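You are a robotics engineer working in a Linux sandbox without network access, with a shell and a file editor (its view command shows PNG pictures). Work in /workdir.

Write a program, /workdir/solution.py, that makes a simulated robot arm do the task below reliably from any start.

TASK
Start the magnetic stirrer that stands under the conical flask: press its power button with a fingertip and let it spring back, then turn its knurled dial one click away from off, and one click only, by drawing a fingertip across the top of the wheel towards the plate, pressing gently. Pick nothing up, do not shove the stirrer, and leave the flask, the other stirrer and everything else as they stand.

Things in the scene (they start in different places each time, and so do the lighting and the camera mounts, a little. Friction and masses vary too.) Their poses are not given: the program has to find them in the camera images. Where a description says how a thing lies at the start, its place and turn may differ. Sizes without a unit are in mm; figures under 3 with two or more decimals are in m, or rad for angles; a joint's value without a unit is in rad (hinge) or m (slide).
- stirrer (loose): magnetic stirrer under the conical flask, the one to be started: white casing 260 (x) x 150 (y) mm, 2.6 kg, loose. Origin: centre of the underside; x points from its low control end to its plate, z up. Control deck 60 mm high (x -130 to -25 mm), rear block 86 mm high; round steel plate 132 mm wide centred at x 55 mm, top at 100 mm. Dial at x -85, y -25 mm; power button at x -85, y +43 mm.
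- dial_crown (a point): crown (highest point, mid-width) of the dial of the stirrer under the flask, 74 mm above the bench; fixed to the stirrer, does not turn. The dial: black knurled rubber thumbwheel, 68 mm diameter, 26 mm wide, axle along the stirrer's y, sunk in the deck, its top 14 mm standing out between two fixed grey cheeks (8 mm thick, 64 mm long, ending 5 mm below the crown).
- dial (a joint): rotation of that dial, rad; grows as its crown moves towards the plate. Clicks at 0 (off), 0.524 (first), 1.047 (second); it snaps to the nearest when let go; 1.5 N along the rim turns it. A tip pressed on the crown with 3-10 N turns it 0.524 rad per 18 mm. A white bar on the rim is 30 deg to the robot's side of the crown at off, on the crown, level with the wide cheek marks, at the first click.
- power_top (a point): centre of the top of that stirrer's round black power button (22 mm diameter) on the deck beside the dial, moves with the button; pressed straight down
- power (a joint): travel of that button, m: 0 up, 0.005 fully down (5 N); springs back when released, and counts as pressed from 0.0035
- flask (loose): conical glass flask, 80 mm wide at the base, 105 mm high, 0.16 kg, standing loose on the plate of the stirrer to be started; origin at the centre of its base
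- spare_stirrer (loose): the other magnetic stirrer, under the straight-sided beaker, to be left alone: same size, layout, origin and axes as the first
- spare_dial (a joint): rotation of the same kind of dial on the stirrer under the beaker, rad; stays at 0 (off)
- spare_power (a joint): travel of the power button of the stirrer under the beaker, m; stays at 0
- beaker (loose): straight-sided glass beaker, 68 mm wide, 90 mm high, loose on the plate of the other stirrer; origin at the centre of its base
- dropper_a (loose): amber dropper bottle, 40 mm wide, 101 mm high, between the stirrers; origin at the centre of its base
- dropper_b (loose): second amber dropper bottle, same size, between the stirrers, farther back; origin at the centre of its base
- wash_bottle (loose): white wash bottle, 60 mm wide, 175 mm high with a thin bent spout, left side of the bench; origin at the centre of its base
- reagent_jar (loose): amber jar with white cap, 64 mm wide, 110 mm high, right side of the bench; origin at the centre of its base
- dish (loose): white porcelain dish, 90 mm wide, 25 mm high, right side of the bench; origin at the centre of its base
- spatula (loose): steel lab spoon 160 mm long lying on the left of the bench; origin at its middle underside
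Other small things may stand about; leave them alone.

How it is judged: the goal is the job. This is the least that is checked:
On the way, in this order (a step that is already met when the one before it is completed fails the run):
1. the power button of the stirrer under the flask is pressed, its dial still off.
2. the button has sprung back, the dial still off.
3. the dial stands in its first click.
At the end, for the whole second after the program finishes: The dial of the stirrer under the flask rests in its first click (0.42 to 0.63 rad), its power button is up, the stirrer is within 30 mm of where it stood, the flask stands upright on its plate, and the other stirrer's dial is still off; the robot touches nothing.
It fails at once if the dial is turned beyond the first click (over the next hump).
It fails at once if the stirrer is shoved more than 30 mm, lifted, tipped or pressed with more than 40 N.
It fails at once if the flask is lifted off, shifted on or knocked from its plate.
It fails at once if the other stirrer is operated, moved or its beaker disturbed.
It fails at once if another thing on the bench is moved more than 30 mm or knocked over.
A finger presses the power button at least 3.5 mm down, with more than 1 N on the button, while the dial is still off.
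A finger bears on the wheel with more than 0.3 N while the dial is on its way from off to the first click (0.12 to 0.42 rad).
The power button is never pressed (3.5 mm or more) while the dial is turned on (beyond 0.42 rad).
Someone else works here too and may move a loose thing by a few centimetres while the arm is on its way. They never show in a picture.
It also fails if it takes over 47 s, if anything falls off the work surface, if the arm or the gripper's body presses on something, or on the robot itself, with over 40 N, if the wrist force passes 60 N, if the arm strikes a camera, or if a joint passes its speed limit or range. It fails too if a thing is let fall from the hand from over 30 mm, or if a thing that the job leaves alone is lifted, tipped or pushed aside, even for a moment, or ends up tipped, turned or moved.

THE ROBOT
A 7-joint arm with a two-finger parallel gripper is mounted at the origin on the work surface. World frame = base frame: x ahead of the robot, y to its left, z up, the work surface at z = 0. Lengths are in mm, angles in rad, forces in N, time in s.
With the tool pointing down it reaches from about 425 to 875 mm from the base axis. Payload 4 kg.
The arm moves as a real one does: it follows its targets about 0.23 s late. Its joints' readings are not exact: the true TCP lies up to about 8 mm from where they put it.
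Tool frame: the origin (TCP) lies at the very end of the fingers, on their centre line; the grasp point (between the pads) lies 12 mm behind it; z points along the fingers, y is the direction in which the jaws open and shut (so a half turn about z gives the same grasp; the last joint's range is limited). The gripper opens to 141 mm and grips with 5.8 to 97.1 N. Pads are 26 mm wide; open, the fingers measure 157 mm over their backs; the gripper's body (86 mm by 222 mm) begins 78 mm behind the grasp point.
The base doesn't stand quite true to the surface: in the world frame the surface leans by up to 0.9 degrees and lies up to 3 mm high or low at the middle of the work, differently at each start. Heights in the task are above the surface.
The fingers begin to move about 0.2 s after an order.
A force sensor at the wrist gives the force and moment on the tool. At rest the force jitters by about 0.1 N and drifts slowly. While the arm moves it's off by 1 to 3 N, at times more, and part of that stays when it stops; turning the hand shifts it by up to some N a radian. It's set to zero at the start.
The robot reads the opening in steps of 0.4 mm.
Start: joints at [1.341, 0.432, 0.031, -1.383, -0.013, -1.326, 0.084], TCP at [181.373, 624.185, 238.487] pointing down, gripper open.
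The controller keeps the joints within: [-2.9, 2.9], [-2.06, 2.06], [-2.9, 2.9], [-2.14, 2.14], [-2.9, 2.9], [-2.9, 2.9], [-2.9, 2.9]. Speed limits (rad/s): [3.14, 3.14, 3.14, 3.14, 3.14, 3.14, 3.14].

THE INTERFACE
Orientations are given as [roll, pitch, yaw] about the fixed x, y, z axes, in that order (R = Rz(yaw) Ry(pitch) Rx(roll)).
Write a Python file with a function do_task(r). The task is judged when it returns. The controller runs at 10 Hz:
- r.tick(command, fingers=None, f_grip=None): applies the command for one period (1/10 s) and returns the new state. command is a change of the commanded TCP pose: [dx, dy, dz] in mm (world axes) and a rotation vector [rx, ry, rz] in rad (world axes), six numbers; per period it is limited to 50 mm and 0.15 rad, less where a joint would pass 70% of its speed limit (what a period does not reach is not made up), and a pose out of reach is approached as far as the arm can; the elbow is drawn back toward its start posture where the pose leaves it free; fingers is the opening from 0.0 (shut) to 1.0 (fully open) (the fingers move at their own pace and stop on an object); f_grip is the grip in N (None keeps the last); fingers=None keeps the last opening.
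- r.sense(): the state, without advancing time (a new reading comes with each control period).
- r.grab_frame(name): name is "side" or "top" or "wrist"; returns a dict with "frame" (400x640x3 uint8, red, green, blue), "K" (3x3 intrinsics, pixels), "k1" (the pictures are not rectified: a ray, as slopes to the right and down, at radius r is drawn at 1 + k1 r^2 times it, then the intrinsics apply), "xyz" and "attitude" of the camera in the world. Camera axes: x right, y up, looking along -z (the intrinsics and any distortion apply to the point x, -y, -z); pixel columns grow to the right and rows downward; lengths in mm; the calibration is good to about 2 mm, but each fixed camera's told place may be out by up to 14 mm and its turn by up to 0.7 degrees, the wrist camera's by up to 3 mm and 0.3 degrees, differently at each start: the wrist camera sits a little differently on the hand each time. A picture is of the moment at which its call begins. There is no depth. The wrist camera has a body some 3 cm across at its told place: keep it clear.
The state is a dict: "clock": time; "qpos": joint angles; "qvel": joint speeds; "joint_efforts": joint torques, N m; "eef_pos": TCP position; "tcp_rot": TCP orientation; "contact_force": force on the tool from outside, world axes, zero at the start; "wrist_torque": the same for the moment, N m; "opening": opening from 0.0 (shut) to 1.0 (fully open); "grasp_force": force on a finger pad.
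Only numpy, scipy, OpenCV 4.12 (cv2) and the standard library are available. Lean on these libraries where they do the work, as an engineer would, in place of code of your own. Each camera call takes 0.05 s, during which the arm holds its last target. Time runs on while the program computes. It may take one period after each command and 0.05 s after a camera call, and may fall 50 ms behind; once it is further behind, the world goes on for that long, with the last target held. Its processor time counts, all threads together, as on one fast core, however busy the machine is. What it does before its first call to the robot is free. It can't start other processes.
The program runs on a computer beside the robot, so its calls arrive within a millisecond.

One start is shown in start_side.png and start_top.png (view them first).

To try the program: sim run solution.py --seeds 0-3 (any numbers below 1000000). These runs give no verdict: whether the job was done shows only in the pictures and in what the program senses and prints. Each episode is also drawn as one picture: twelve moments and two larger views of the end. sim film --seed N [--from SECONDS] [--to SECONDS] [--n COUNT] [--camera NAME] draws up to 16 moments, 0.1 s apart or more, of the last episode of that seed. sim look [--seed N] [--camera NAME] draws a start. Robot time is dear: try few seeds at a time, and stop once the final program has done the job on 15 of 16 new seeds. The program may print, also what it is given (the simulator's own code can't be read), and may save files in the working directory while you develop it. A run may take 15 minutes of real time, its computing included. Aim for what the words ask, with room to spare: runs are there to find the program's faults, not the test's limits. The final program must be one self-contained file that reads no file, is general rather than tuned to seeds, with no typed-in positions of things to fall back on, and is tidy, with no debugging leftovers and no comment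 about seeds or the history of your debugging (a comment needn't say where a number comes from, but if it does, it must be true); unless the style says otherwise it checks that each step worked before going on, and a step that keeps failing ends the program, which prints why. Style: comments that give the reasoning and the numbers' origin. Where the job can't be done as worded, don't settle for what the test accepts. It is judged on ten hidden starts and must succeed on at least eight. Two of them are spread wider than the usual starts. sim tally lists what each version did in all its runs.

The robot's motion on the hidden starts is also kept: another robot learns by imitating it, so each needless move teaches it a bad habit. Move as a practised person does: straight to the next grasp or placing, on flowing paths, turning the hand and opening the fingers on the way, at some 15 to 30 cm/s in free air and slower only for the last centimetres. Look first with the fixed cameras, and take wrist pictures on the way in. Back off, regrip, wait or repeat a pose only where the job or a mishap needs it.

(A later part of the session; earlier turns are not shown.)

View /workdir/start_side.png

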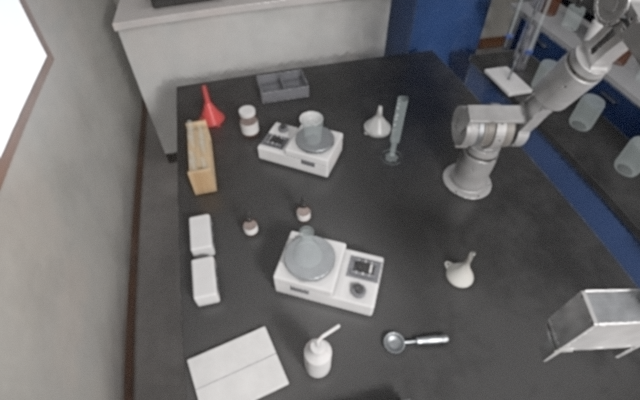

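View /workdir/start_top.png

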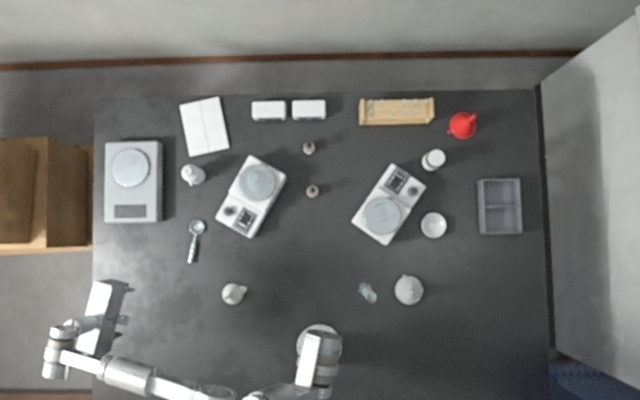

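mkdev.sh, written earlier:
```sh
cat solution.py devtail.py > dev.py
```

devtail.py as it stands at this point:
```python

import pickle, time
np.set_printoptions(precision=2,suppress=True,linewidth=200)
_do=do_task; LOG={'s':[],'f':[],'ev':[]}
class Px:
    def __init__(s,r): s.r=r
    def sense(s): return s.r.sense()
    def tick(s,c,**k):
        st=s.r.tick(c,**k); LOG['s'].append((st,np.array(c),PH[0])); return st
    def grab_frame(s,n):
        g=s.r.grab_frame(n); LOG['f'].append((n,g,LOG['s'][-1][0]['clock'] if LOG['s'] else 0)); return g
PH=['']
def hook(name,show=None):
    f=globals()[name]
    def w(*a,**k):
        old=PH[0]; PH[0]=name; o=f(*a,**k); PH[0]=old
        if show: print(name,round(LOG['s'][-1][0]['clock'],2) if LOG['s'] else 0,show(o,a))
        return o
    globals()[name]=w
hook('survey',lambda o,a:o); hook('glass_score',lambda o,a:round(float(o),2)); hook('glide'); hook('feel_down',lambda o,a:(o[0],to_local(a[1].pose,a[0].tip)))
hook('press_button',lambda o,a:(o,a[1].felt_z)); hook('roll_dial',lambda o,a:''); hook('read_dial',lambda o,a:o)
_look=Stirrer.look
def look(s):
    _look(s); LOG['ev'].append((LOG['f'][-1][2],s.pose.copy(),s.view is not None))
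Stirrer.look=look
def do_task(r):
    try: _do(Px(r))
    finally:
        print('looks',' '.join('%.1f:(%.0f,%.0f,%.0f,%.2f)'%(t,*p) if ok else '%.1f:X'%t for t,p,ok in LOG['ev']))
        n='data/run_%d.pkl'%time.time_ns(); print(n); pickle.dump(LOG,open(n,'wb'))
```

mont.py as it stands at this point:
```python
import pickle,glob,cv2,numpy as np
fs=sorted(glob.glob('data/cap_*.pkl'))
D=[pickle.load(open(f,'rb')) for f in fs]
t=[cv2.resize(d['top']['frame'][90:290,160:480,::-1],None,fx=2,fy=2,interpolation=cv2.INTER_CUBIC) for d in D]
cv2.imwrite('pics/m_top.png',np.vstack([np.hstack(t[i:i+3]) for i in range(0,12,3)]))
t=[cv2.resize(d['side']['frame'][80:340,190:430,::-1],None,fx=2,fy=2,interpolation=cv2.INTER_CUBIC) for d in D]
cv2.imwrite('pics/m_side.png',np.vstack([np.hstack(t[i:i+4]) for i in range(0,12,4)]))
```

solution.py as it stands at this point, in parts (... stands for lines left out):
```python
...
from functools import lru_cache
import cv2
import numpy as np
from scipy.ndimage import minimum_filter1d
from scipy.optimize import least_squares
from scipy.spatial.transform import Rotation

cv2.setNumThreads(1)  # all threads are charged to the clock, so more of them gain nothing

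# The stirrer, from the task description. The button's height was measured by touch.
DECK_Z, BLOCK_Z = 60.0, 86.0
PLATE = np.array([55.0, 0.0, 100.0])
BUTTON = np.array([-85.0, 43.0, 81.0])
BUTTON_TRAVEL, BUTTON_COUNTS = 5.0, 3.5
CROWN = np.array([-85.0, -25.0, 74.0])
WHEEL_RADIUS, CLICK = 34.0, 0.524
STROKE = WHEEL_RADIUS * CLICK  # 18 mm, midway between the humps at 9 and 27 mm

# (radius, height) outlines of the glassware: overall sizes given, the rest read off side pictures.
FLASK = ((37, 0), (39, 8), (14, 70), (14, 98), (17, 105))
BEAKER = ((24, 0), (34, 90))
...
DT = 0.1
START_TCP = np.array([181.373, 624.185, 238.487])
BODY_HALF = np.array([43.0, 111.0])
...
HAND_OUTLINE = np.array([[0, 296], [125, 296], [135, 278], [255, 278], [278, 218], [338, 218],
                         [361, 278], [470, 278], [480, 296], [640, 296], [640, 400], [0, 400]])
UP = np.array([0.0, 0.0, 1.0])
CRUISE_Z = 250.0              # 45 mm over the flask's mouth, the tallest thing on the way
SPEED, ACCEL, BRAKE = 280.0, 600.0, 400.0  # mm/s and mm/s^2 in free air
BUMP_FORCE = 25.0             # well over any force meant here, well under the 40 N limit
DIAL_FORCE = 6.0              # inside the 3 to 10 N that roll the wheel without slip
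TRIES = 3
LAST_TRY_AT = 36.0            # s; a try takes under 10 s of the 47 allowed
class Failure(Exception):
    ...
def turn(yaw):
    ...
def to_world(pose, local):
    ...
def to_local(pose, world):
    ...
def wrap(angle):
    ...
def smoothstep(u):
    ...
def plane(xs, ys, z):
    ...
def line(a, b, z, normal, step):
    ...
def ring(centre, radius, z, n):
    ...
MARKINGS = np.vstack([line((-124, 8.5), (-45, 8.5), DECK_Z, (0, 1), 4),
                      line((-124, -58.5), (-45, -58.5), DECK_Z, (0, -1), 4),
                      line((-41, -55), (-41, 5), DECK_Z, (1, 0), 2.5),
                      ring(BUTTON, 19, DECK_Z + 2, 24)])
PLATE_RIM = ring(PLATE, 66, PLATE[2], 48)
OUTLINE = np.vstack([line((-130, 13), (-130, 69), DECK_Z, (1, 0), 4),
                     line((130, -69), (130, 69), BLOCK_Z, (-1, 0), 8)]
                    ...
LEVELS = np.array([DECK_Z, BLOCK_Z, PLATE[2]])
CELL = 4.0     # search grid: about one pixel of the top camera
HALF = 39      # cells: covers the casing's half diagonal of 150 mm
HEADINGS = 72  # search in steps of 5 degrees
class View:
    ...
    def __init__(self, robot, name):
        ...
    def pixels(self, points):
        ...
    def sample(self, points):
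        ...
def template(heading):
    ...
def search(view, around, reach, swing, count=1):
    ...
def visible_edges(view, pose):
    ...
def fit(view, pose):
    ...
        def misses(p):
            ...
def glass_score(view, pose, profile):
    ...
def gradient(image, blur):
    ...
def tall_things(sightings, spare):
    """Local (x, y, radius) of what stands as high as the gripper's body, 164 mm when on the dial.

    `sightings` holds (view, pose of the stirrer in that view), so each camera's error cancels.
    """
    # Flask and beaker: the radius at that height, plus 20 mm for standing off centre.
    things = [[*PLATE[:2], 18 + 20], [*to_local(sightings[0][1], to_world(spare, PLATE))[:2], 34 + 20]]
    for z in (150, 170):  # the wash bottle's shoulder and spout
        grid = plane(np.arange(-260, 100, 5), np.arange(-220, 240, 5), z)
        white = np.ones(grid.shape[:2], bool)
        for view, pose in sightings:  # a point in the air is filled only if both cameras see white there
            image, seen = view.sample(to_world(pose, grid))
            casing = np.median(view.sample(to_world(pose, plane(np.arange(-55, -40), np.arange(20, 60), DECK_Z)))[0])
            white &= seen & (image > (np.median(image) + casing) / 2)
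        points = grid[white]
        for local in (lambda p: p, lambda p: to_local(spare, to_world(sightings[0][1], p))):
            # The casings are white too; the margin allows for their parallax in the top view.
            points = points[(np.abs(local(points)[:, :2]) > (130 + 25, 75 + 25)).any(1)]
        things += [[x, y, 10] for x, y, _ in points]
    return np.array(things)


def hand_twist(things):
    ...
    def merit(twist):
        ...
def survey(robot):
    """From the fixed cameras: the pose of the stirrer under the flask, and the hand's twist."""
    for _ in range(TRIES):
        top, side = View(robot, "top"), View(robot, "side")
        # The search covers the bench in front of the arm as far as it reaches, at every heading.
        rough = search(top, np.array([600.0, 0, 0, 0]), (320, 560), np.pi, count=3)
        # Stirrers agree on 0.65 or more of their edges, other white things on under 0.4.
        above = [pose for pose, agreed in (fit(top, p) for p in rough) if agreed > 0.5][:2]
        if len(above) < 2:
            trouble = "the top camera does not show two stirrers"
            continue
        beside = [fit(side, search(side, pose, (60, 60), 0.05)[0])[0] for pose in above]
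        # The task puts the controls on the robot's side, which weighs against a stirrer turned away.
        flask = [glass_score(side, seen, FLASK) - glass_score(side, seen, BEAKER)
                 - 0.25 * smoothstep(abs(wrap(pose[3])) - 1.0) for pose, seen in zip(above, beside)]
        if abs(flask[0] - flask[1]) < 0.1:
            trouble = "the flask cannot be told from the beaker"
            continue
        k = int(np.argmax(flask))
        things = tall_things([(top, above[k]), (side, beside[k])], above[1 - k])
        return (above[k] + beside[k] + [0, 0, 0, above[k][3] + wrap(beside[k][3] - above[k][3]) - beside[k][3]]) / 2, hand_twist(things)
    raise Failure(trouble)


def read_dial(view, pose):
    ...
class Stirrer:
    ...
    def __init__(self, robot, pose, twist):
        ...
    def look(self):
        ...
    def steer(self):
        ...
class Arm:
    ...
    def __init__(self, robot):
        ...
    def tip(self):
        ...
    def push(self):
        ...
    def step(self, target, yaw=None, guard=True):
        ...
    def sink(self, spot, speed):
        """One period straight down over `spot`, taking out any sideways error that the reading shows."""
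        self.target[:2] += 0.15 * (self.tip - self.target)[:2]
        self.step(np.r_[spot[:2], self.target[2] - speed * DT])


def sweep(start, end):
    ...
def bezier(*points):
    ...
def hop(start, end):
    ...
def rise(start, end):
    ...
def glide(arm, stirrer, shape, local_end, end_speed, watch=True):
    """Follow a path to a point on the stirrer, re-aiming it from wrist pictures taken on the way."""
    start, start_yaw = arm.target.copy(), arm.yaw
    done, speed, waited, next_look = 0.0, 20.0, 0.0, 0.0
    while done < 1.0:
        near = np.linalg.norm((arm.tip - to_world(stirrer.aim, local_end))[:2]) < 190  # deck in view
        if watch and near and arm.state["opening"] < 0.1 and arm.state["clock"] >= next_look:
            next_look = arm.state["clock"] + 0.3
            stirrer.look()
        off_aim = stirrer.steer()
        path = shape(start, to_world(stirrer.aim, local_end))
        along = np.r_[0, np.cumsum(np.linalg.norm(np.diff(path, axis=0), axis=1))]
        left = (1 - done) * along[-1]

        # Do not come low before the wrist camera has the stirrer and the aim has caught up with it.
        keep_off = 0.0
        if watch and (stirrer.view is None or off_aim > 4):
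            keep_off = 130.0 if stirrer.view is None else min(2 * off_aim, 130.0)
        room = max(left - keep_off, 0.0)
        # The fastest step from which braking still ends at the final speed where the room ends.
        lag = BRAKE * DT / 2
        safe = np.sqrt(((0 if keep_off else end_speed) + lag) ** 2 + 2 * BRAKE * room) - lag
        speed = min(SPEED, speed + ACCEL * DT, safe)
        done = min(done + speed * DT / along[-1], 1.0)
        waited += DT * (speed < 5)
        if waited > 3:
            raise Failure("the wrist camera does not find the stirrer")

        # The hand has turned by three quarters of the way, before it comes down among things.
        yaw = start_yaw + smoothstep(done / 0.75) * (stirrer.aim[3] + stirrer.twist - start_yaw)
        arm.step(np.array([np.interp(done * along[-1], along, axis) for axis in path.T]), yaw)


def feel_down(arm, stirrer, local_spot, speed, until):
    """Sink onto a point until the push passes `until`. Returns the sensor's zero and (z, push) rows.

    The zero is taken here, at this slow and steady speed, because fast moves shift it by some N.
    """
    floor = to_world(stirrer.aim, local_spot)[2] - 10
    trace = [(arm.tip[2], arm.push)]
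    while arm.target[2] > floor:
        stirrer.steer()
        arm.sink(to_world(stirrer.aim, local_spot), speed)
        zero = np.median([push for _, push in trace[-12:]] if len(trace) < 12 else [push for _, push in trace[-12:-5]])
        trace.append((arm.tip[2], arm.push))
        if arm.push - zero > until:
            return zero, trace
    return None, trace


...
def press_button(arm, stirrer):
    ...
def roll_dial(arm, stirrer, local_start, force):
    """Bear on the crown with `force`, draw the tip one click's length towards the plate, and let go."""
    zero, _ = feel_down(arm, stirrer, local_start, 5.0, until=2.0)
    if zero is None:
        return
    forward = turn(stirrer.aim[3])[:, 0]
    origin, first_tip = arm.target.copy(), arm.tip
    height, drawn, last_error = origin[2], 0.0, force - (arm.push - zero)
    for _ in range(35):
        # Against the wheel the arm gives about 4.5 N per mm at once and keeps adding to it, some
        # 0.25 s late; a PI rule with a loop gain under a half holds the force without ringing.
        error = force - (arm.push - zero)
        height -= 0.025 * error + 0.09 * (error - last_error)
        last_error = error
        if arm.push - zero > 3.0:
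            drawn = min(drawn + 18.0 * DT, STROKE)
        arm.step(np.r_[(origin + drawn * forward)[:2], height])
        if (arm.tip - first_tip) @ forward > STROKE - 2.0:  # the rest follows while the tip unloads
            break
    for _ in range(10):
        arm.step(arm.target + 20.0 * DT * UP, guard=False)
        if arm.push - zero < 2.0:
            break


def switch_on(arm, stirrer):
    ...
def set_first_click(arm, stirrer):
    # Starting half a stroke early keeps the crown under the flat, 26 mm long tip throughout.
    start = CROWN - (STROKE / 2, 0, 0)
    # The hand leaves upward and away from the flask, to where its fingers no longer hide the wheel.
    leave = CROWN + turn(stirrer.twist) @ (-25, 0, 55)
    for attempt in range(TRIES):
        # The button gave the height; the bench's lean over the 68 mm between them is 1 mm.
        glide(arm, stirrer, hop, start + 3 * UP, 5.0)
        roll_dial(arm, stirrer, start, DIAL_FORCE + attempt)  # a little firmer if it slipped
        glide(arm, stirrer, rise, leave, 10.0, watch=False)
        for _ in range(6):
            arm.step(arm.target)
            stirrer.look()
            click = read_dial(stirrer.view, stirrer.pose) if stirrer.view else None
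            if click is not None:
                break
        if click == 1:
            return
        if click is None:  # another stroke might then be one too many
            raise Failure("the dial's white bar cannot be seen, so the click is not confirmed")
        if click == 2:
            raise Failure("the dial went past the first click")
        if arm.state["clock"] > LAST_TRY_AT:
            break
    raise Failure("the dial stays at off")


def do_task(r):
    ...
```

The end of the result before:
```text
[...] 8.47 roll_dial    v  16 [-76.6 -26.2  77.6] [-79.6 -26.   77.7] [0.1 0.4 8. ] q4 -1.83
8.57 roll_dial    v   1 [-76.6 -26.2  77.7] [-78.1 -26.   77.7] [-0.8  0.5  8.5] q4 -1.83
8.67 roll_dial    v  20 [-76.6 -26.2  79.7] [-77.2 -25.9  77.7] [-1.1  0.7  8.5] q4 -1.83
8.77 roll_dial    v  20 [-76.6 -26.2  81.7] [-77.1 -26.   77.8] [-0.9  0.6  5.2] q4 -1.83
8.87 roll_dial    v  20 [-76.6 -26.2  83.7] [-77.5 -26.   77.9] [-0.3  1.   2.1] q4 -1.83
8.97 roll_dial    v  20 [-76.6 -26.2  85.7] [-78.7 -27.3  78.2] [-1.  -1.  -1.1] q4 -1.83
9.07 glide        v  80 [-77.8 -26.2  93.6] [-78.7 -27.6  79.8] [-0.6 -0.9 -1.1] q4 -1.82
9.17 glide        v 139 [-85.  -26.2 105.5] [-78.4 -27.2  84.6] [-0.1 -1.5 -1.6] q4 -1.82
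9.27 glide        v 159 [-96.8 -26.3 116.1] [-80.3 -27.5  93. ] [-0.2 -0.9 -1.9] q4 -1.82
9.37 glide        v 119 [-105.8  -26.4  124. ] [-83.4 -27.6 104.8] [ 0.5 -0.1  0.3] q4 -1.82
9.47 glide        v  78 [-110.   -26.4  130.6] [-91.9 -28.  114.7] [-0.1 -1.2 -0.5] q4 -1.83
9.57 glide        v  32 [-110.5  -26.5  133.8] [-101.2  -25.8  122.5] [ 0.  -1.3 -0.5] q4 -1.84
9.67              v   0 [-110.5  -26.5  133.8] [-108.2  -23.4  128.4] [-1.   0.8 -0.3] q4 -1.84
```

```bash
cd /workdir; python3 - <<'E'
s=open('solution.py').read()
def rep(a,b):
    global s
    assert s.count(a)==1,a
    s=s.replace(a,b)
rep('''        return (above[k] + beside[k] + [0, 0, 0, above[k][3] + wrap(beside[k][3] - above[k][3]) - beside[k][3]]) / 2, hand_twist(things)
''','''        # The two cameras err independently, so their mean is nearer than either as a rule.
        return np.r_[(above[k] + beside[k])[:3] / 2, wrap(above[k][3])], hand_twist(things)
''')
rep('''    # Flask and beaker: the radius at that height, plus 20 mm for standing off centre.
    things = [[*PLATE[:2], 18 + 20], [*to_local(sightings[0][1], to_world(spare, PLATE))[:2], 34 + 20]]
''','''    own = sightings[0][1]  # `spare` was found in the same picture as this one
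    # Flask and beaker: the radius at that height, plus 20 mm for standing off centre.
    things = [[*PLATE[:2], 18 + 20], [*to_local(own, to_world(spare, PLATE))[:2], 34 + 20]]
    bare_deck = plane(np.arange(-60, -45), np.arange(20, 60), DECK_Z)
''')
rep('''view.sample(to_world(pose, plane(np.arange(-55, -40), np.arange(20, 60), DECK_Z)))[0])''','''view.sample(to_world(pose, bare_deck))[0])''')
rep('''        points = grid[white]
        for local in (lambda p: p, lambda p: to_local(spare, to_world(sightings[0][1], p))):
            # The casings are white too; the margin allows for their parallax in the top view.
            points = points[(np.abs(local(points)[:, :2]) > (130 + 25, 75 + 25)).any(1)]
        things += [[x, y, 10] for x, y, _ in points]
''','''        for pose in (own, spare):  # the casings are white too; 25 mm allows for their parallax
            white &= (np.abs(to_local(pose, to_world(own, grid))[..., :2]) > (130 + 25, 75 + 25)).any(-1)
        things += [[x, y, 10] for x, y, _ in grid[white]]
''')
rep('''        zero = np.median([push for _, push in trace[-12:]] if len(trace) < 12 else [push for _, push in trace[-12:-5]])
''','''        # The newest readings may hold the beginning of the touch, so up to four are left out.
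        zero = np.median([push for _, push in trace[:max(len(trace) - 4, 4)][-7:]])
''')
rep('''        """One period straight down over `spot`, taking out any sideways error that the reading shows."""
        self.target[:2] += 0.15 * (self.tip - self.target)[:2]
''','''        """One period straight down over `spot`."""
        # Settling leaves up to 3 mm sideways. More means that the controller dropped some motion.
        error = (self.tip - self.target)[:2]
        self.target[:2] += 0.3 * (error - np.clip(error, -3.0, 3.0))
''')
rep('''local_start, 5.0, until=2.0)''','''local_start, TOUCH_SPEED, until=1.5)''')
rep('''    height, drawn, last_error = origin[2], 0.0, force - (arm.push - zero)
''','''    # By now the target has run on for the arm's lag plus a period; that is taken back at once.
    height = origin[2] + TOUCH_SPEED * (LAG + DT)
    drawn, last_error = 0.0, force - (arm.push - zero)
''')
rep("0.025 * error + 0.09 *","0.02 * error + 0.06 *")
rep("start + 3 * UP, 5.0)","start + 2.5 * UP, TOUCH_SPEED)")
rep("DT = 0.1\n","DT, LAG = 0.1, 0.23\n")
rep("TRIES = 3\n","TOUCH_SPEED = 3.5             # mm/s onto the rigid wheel: the lag then adds only some 4 N\nTRIES = 3\n")
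rep("        lag = BRAKE * DT / 2\n        safe = np.sqrt(((0 if keep_off else end_speed) + lag) ** 2 + 2 * BRAKE * room) - lag","        half = BRAKE * DT / 2\n        safe = np.sqrt(((0 if keep_off else end_speed) + half) ** 2 + 2 * BRAKE * room) - half")
rep("BUTTON = np.array([-85.0, 43.0, 81.0])","BUTTON = np.array([-85.0, 43.0, 81.5])")
open('solution.py','w').write(s)
s=open('devtail.py').read()
s=s.replace("        n='data","""        for ph in('press_button','roll_dial'): print(ph,np.round([x[0]['contact_force'][2] for x in LOG['s'] if x[2]==ph],1))
        print('minq4',min(x[0]['qpos'][3] for x in LOG['s']))
        n='data""").replace("hook('glass_score',lambda o,a:round(float(o),2));","GS=[]; _gs=glass_score; glass_score=lambda *a:(GS.append(_gs(*a)),GS[-1])[1];").replace("hook('survey',lambda o,a:o)","hook('survey',lambda o,a:(o[0],round(float(o[1]),2),np.array(GS)))")
s=s.replace("(o[0],to_local(a[1].pose,a[0].tip))","(np.array(o[0]),to_local(a[1].pose,a[0].tip),len(o[1]))")
open('devtail.py','w').write(s)
E
sh mkdev.sh; sim run dev.py --seeds 3-6
```

```text
seed 3: ran (12.47 s, 1.57 s of it while the program computed)
  peaks (forces smoothed over 0.04 s; joint_speed as a share of its limit): {'wrist_N': 2.01, 'joint_speed': 0.16}
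  printed:
    survey 0 (array([ 539.11, -294.31,   -0.  ,    0.08]), 0.7, array([0.37, 0.75, 0.86, 0.51], dtype=float32))
    Stopped: the wrist camera does not find the stirrer.
    looks 4.4:X 4.7:X 5.1:X 5.4:(542,-286,3,0.08) 5.8:X 6.1:(542,-286,2,0.08) 6.5:(542,-286,3,0.08) 6.8:X 7.2:X 7.5:X 7.9:X 8.2:X 8.6:X 8.9:X 9.3:X 9.7:X 10.0:X 10.4:X
    press_button []
    roll_dial []
    minq4 -1.8720897766984612
    data/run_1799217099641921380.pkl
seed 4: ran (11.29 s, 0.69 s of it while the program computed)
  peaks (forces smoothed over 0.04 s; joint_speed as a share of its limit): {'wrist_N': 9.32, 'joint_speed': 0.25}
  printed:
    survey 0 (array([547.69, 167.16,  -0.01,  -0.45]), 0.0, array([0.44, 0.88, 0.82, 0.41], dtype=float32))
    feel_down 4.39 (array(-0.26), array([-86.35,  44.28,  83.96]), 8)
    press_button 5.99 (None, np.float64(7.784988503845057))
    feel_down 7.74 (array(0.06), array([-94.24, -24.81,  79.37]), 10)
    roll_dial 9.24 
    read_dial 9.94 1
    Done: button pressed and released, dial seen in its first click.
    looks 2.4:(556,164,-1,-0.44) 2.7:(556,166,0,-0.43) 3.1:(555,167,2,-0.43) 3.4:(555,167,3,-0.43) 6.0:(555,167,3,-0.43) 6.3:(555,167,3,-0.43) 6.7:(555,167,3,-0.44) 9.9:(556,166,2,-0.44)
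    press_button [3.7 4.2 4.3 4.6 4.4 4.5 4.5 4.6 5.  5.6 6.2 4.8 4.2 3.6 2.4 1.7]
    roll_dial [4.2 4.7 5.1 9.1 9.1 8.5 7.8 7.1 6.7 6.  6.8 7.4 7.4 4.6 0. ]
    minq4 -1.9390030589879341
    data/run_1799217094275459669.pkl
seed 5: ran (14.92 s, 0.72 s of it while the program computed)
  peaks (forces smoothed over 0.04 s; joint_speed as a share of its limit): {'wrist_N': 11.8, 'joint_speed': 0.15}
  printed:
    survey 0 (array([ 600.43, -158.16,   -0.01,    0.08]), 0.2, array([0.64, 0.38, 0.3 , 0.59], dtype=float32))
    feel_down 6.12 (array(-0.28), array([-84.86,  43.44,  82.59]), 11)
    press_button 7.02 (None, np.float64(2.5881944907413725))
    feel_down 8.87 (array(-0.11), array([-93.69, -25.46,  77.91]), 11)
    roll_dial 12.57 
    read_dial 13.27 None
    read_dial 13.42 None
    read_dial 13.57 1
    Done: button pressed and released, dial seen in its first click.
    looks 3.8:(607,-164,0,0.08) 4.2:(606,-164,-1,0.09) 4.5:(606,-163,-0,0.09) 4.9:(606,-163,-1,0.09) 7.0:(622,-161,-0,0.09) 7.4:(623,-161,-1,0.09) 7.7:(622,-161,-1,0.09) 13.3:(606,-164,-3,0.08) 13.4:(606,-164,-3,0.08) 13.6:(606,-164,-3,0.08)
    press_button [ 4.1  4.3  7.1 11.  10.   5.   4.2  2.9  1.7]
    roll_dial [ 7.1  8.5  9.7  5.4  5.   3.9  2.8  1.   0.4  0.2 -0.1  0.1 -0.1 -0.3 -0.2 -0.1  0.1 -0.2  0.2  0.7  1.4  1.9  1.6  1.4  1.3  1.4  1.3  1.5  1.6  1.8  1.9  1.9  2.   2.3  2.3  2.1  1.1]
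    minq4 -1.8489307694681143
    data/run_1799217098862470341.pkl
seed 6: ran (11.59 s, 0.79 s of it while the program computed)
  peaks (forces smoothed over 0.04 s; joint_speed as a share of its limit): {'wrist_N': 8.92, 'joint_speed': 0.25}
  printed:
    survey 0 (array([516.13, 268.61,  -0.  ,  -0.23]), 0.0, array([0.68, 0.45, 0.51, 0.72], dtype=float32))
    feel_down 4.39 (array(-0.06), array([-85.04,  42.9 ,  81.26]), 11)
    press_button 6.19 (None, np.float64(9.575441659738743))
    feel_down 8.04 (array(0.35), array([-93.8 , -25.5 ,  75.27]), 11)
    roll_dial 9.54 
    read_dial 10.24 1
    Done: button pressed and released, dial seen in its first click.
    looks 2.1:(522,265,4,-0.25) 2.4:(521,267,6,-0.24) 2.8:(520,268,7,-0.24) 3.1:(520,268,8,-0.24) 6.2:(519,268,8,-0.24) 6.5:(520,268,8,-0.24) 6.9:(520,268,8,-0.25) 10.2:(521,268,8,-0.25)
    press_button [3.3 3.8 3.9 4.  3.9 4.  4.2 4.3 4.6 4.7 5.1 5.3 6.1 4.9 4.1 3.5 3.3 1.8]
    roll_dial [4.9 5.3 5.7 8.6 9.3 8.8 8.3 7.5 6.2 6.5 6.7 6.6 6.2 3.4 0.1]
    minq4 -1.9308403429605696
    data/run_1799217094611746548.pkl
seed 3 drawn, picture: /workdir/pics/film_21_3.png
seed 4 drawn, picture: /workdir/pics/film_21_4.png
seed 5 drawn, picture: /workdir/pics/film_21_5.png
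seed 6 drawn, picture: /workdir/pics/film_21_6.png
4 run
```

```bash
cd /workdir; cat > ov.py <<'E'
import pickle,sys,numpy as np
from solution import *
np.set_printoptions(precision=2,suppress=True,linewidth=200)
class Fake:
    def __init__(s,g): s.g=g
    def grab_frame(s,n): return s.g
def V(g,n='wrist'): return View(Fake(g),n)
def over(g,p):
    v=V(g); im=g['frame'][...,::-1].copy()
    for u in v.pixels(to_world(p,visible_edges(v,p)[:,:3])):
        if abs(u).max()<2000: cv2.circle(im,(int(u[0]),int(u[1])),1,(0,0,255),-1)
    return im
if __name__=='__main__':
    out=[]
    for f,ix in(('data/run_1799217099641921380.pkl',(0,2,3,9)),('data/run_1799217098862470341.pkl',(3,4,6,7,9))):
        d=pickle.load(open(f,'rb')); W=[g for n,g,t in d['f'] if n=='wrist']; p0=d['ev'][-1][1]
        for i in ix:
            v=V(W[i]); a=search(v,p0,(80,80),.26)[0]; p,q=fit(v,a); print(i,a,p,q,fit(v,p0)); out.append(over(W[i],p))
    cv2.imwrite('pics/m.png',np.vstack([np.hstack(out[i:i+3]) for i in(0,3,6)]))
E
python3 ov.py
```

View /workdir/pics/m.png

```text
0 [ 542.39 -258.13    0.      0.09] [ 542.39 -258.13    0.      0.09] 0.0 (array([ 542.39, -286.13,    2.52,    0.08]), 0.0)
2 [ 542.39 -282.13    0.      0.09] [ 542.39 -282.13    0.      0.09] 0.0 (array([ 542.39, -286.13,    2.52,    0.08]), 0.0)
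3 [ 542.39 -282.13    0.      0.09] [ 542.39 -282.13    0.      0.09] 0.0 (array([ 542.39, -286.13,    2.52,    0.08]), 0.0)
9 [ 542.39 -286.13    0.      0.09] [ 542.39 -286.13    0.      0.09] 0.0 (array([ 542.39, -286.13,    2.52,    0.08]), 0.0)
3 [ 602.17 -163.76    0.      0.09] [ 605.68 -162.96   -1.32    0.09] 0.8828125 (array([ 605.71, -162.92,   -1.27,    0.09]), np.float64(0.8828125))
4 [ 622.17 -159.76    0.      0.09] [ 622.43 -160.78   -0.32    0.09] 0.6554621848739496 (array([ 605.52, -162.41,   -0.68,    0.1 ]), np.float64(0.883495145631068))
6 [ 622.17 -159.76    0.      0.09] [ 621.87 -161.11   -1.36    0.09] 0.6328125 (array([ 605.57, -162.78,   -1.4 ,    0.09]), np.float64(0.8))
7 [ 606.17 -163.76    0.      0.09] [ 606.07 -163.75   -3.21    0.08] 0.88 (array([ 606.08, -163.73,   -3.11,    0.08]), np.float64(0.8933333333333333))
9 [ 606.17 -163.76    0.      0.09] [ 606.15 -163.77   -3.2     0.08] 0.9006622516556292 (array([ 606.16, -163.78,   -3.23,    0.08]), np.float64(0.9006622516556292))
```

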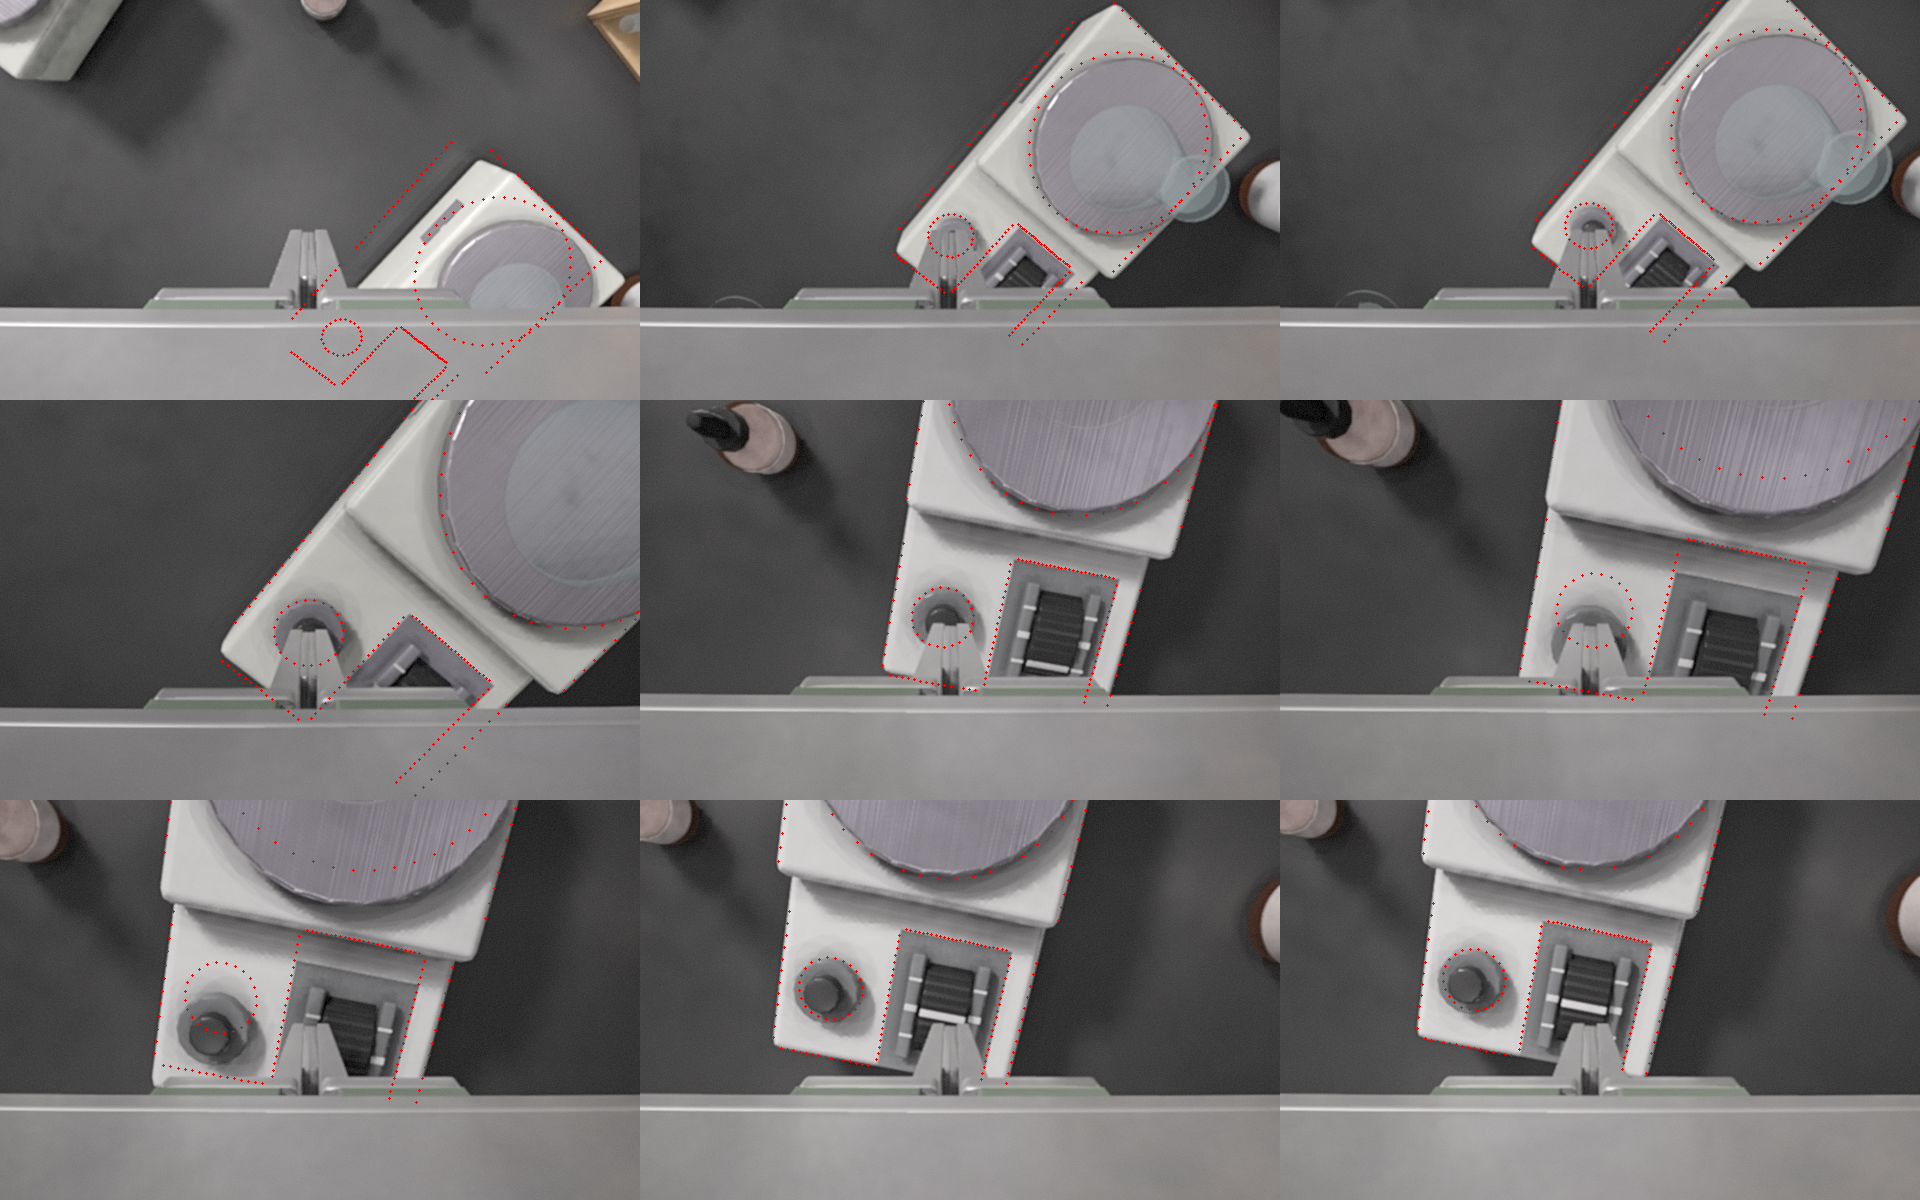

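```bash
cd /workdir; cat > t4.py <<'E'
import solution as S, glob
from ov import *
class F2:
    def __init__(s,d): s.d=d
    def grab_frame(s,n): return s.d[n]
def scenes():
    for f in sorted(glob.glob('data/cap_*')): yield pickle.load(open(f,'rb'))
    if len(sys.argv)>1:
      for f in sys.argv[1:]: yield {n:g for n,g,t in pickle.load(open(f,'rb'))['f'][:2]}
tt=S.tall_things; keep={}
def w(sg,sp): keep['sg']=sg; keep['t']=tt(sg,sp); return keep['t']
S.tall_things=w
out=[]
for d in scenes():
    p,tw=S.survey(F2(d)); top,own=keep['sg'][0]
    g=plane(np.arange(200,-280,-1.),np.arange(240,-240,-1.),150); im=cv2.remap(d['top']['frame'],top.pixels(to_world(own,g)),None,cv2.INTER_CUBIC)[...,::-1].copy()
    for x,y,r in keep['t']: cv2.circle(im,(int(240-y),int(200-x)),int(r) if r>10 else 2,(0,0,255),1)
    for tip in (BUTTON[:2],CROWN[:2]):
        q=np.array([[1,1],[1,-1],[-1,-1],[-1,1]])*BODY_HALF@turn(tw)[:2,:2].T+tip
        cv2.polylines(im,[np.c_[240-q[:,1],200-q[:,0]].astype(np.int32)],True,(0,255,0))
    cv2.putText(im,'%.1f'%tw,(5,25),0,.8,(0,255,255),2); out.append(im)
out+=[out[0]*0]*(-len(out)%4)
cv2.imwrite('pics/m.png',np.vstack([np.hstack(out[i:i+4]) for i in range(0,len(out),4)]))
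E
python3 t4.py
```

View /workdir/pics/m.png

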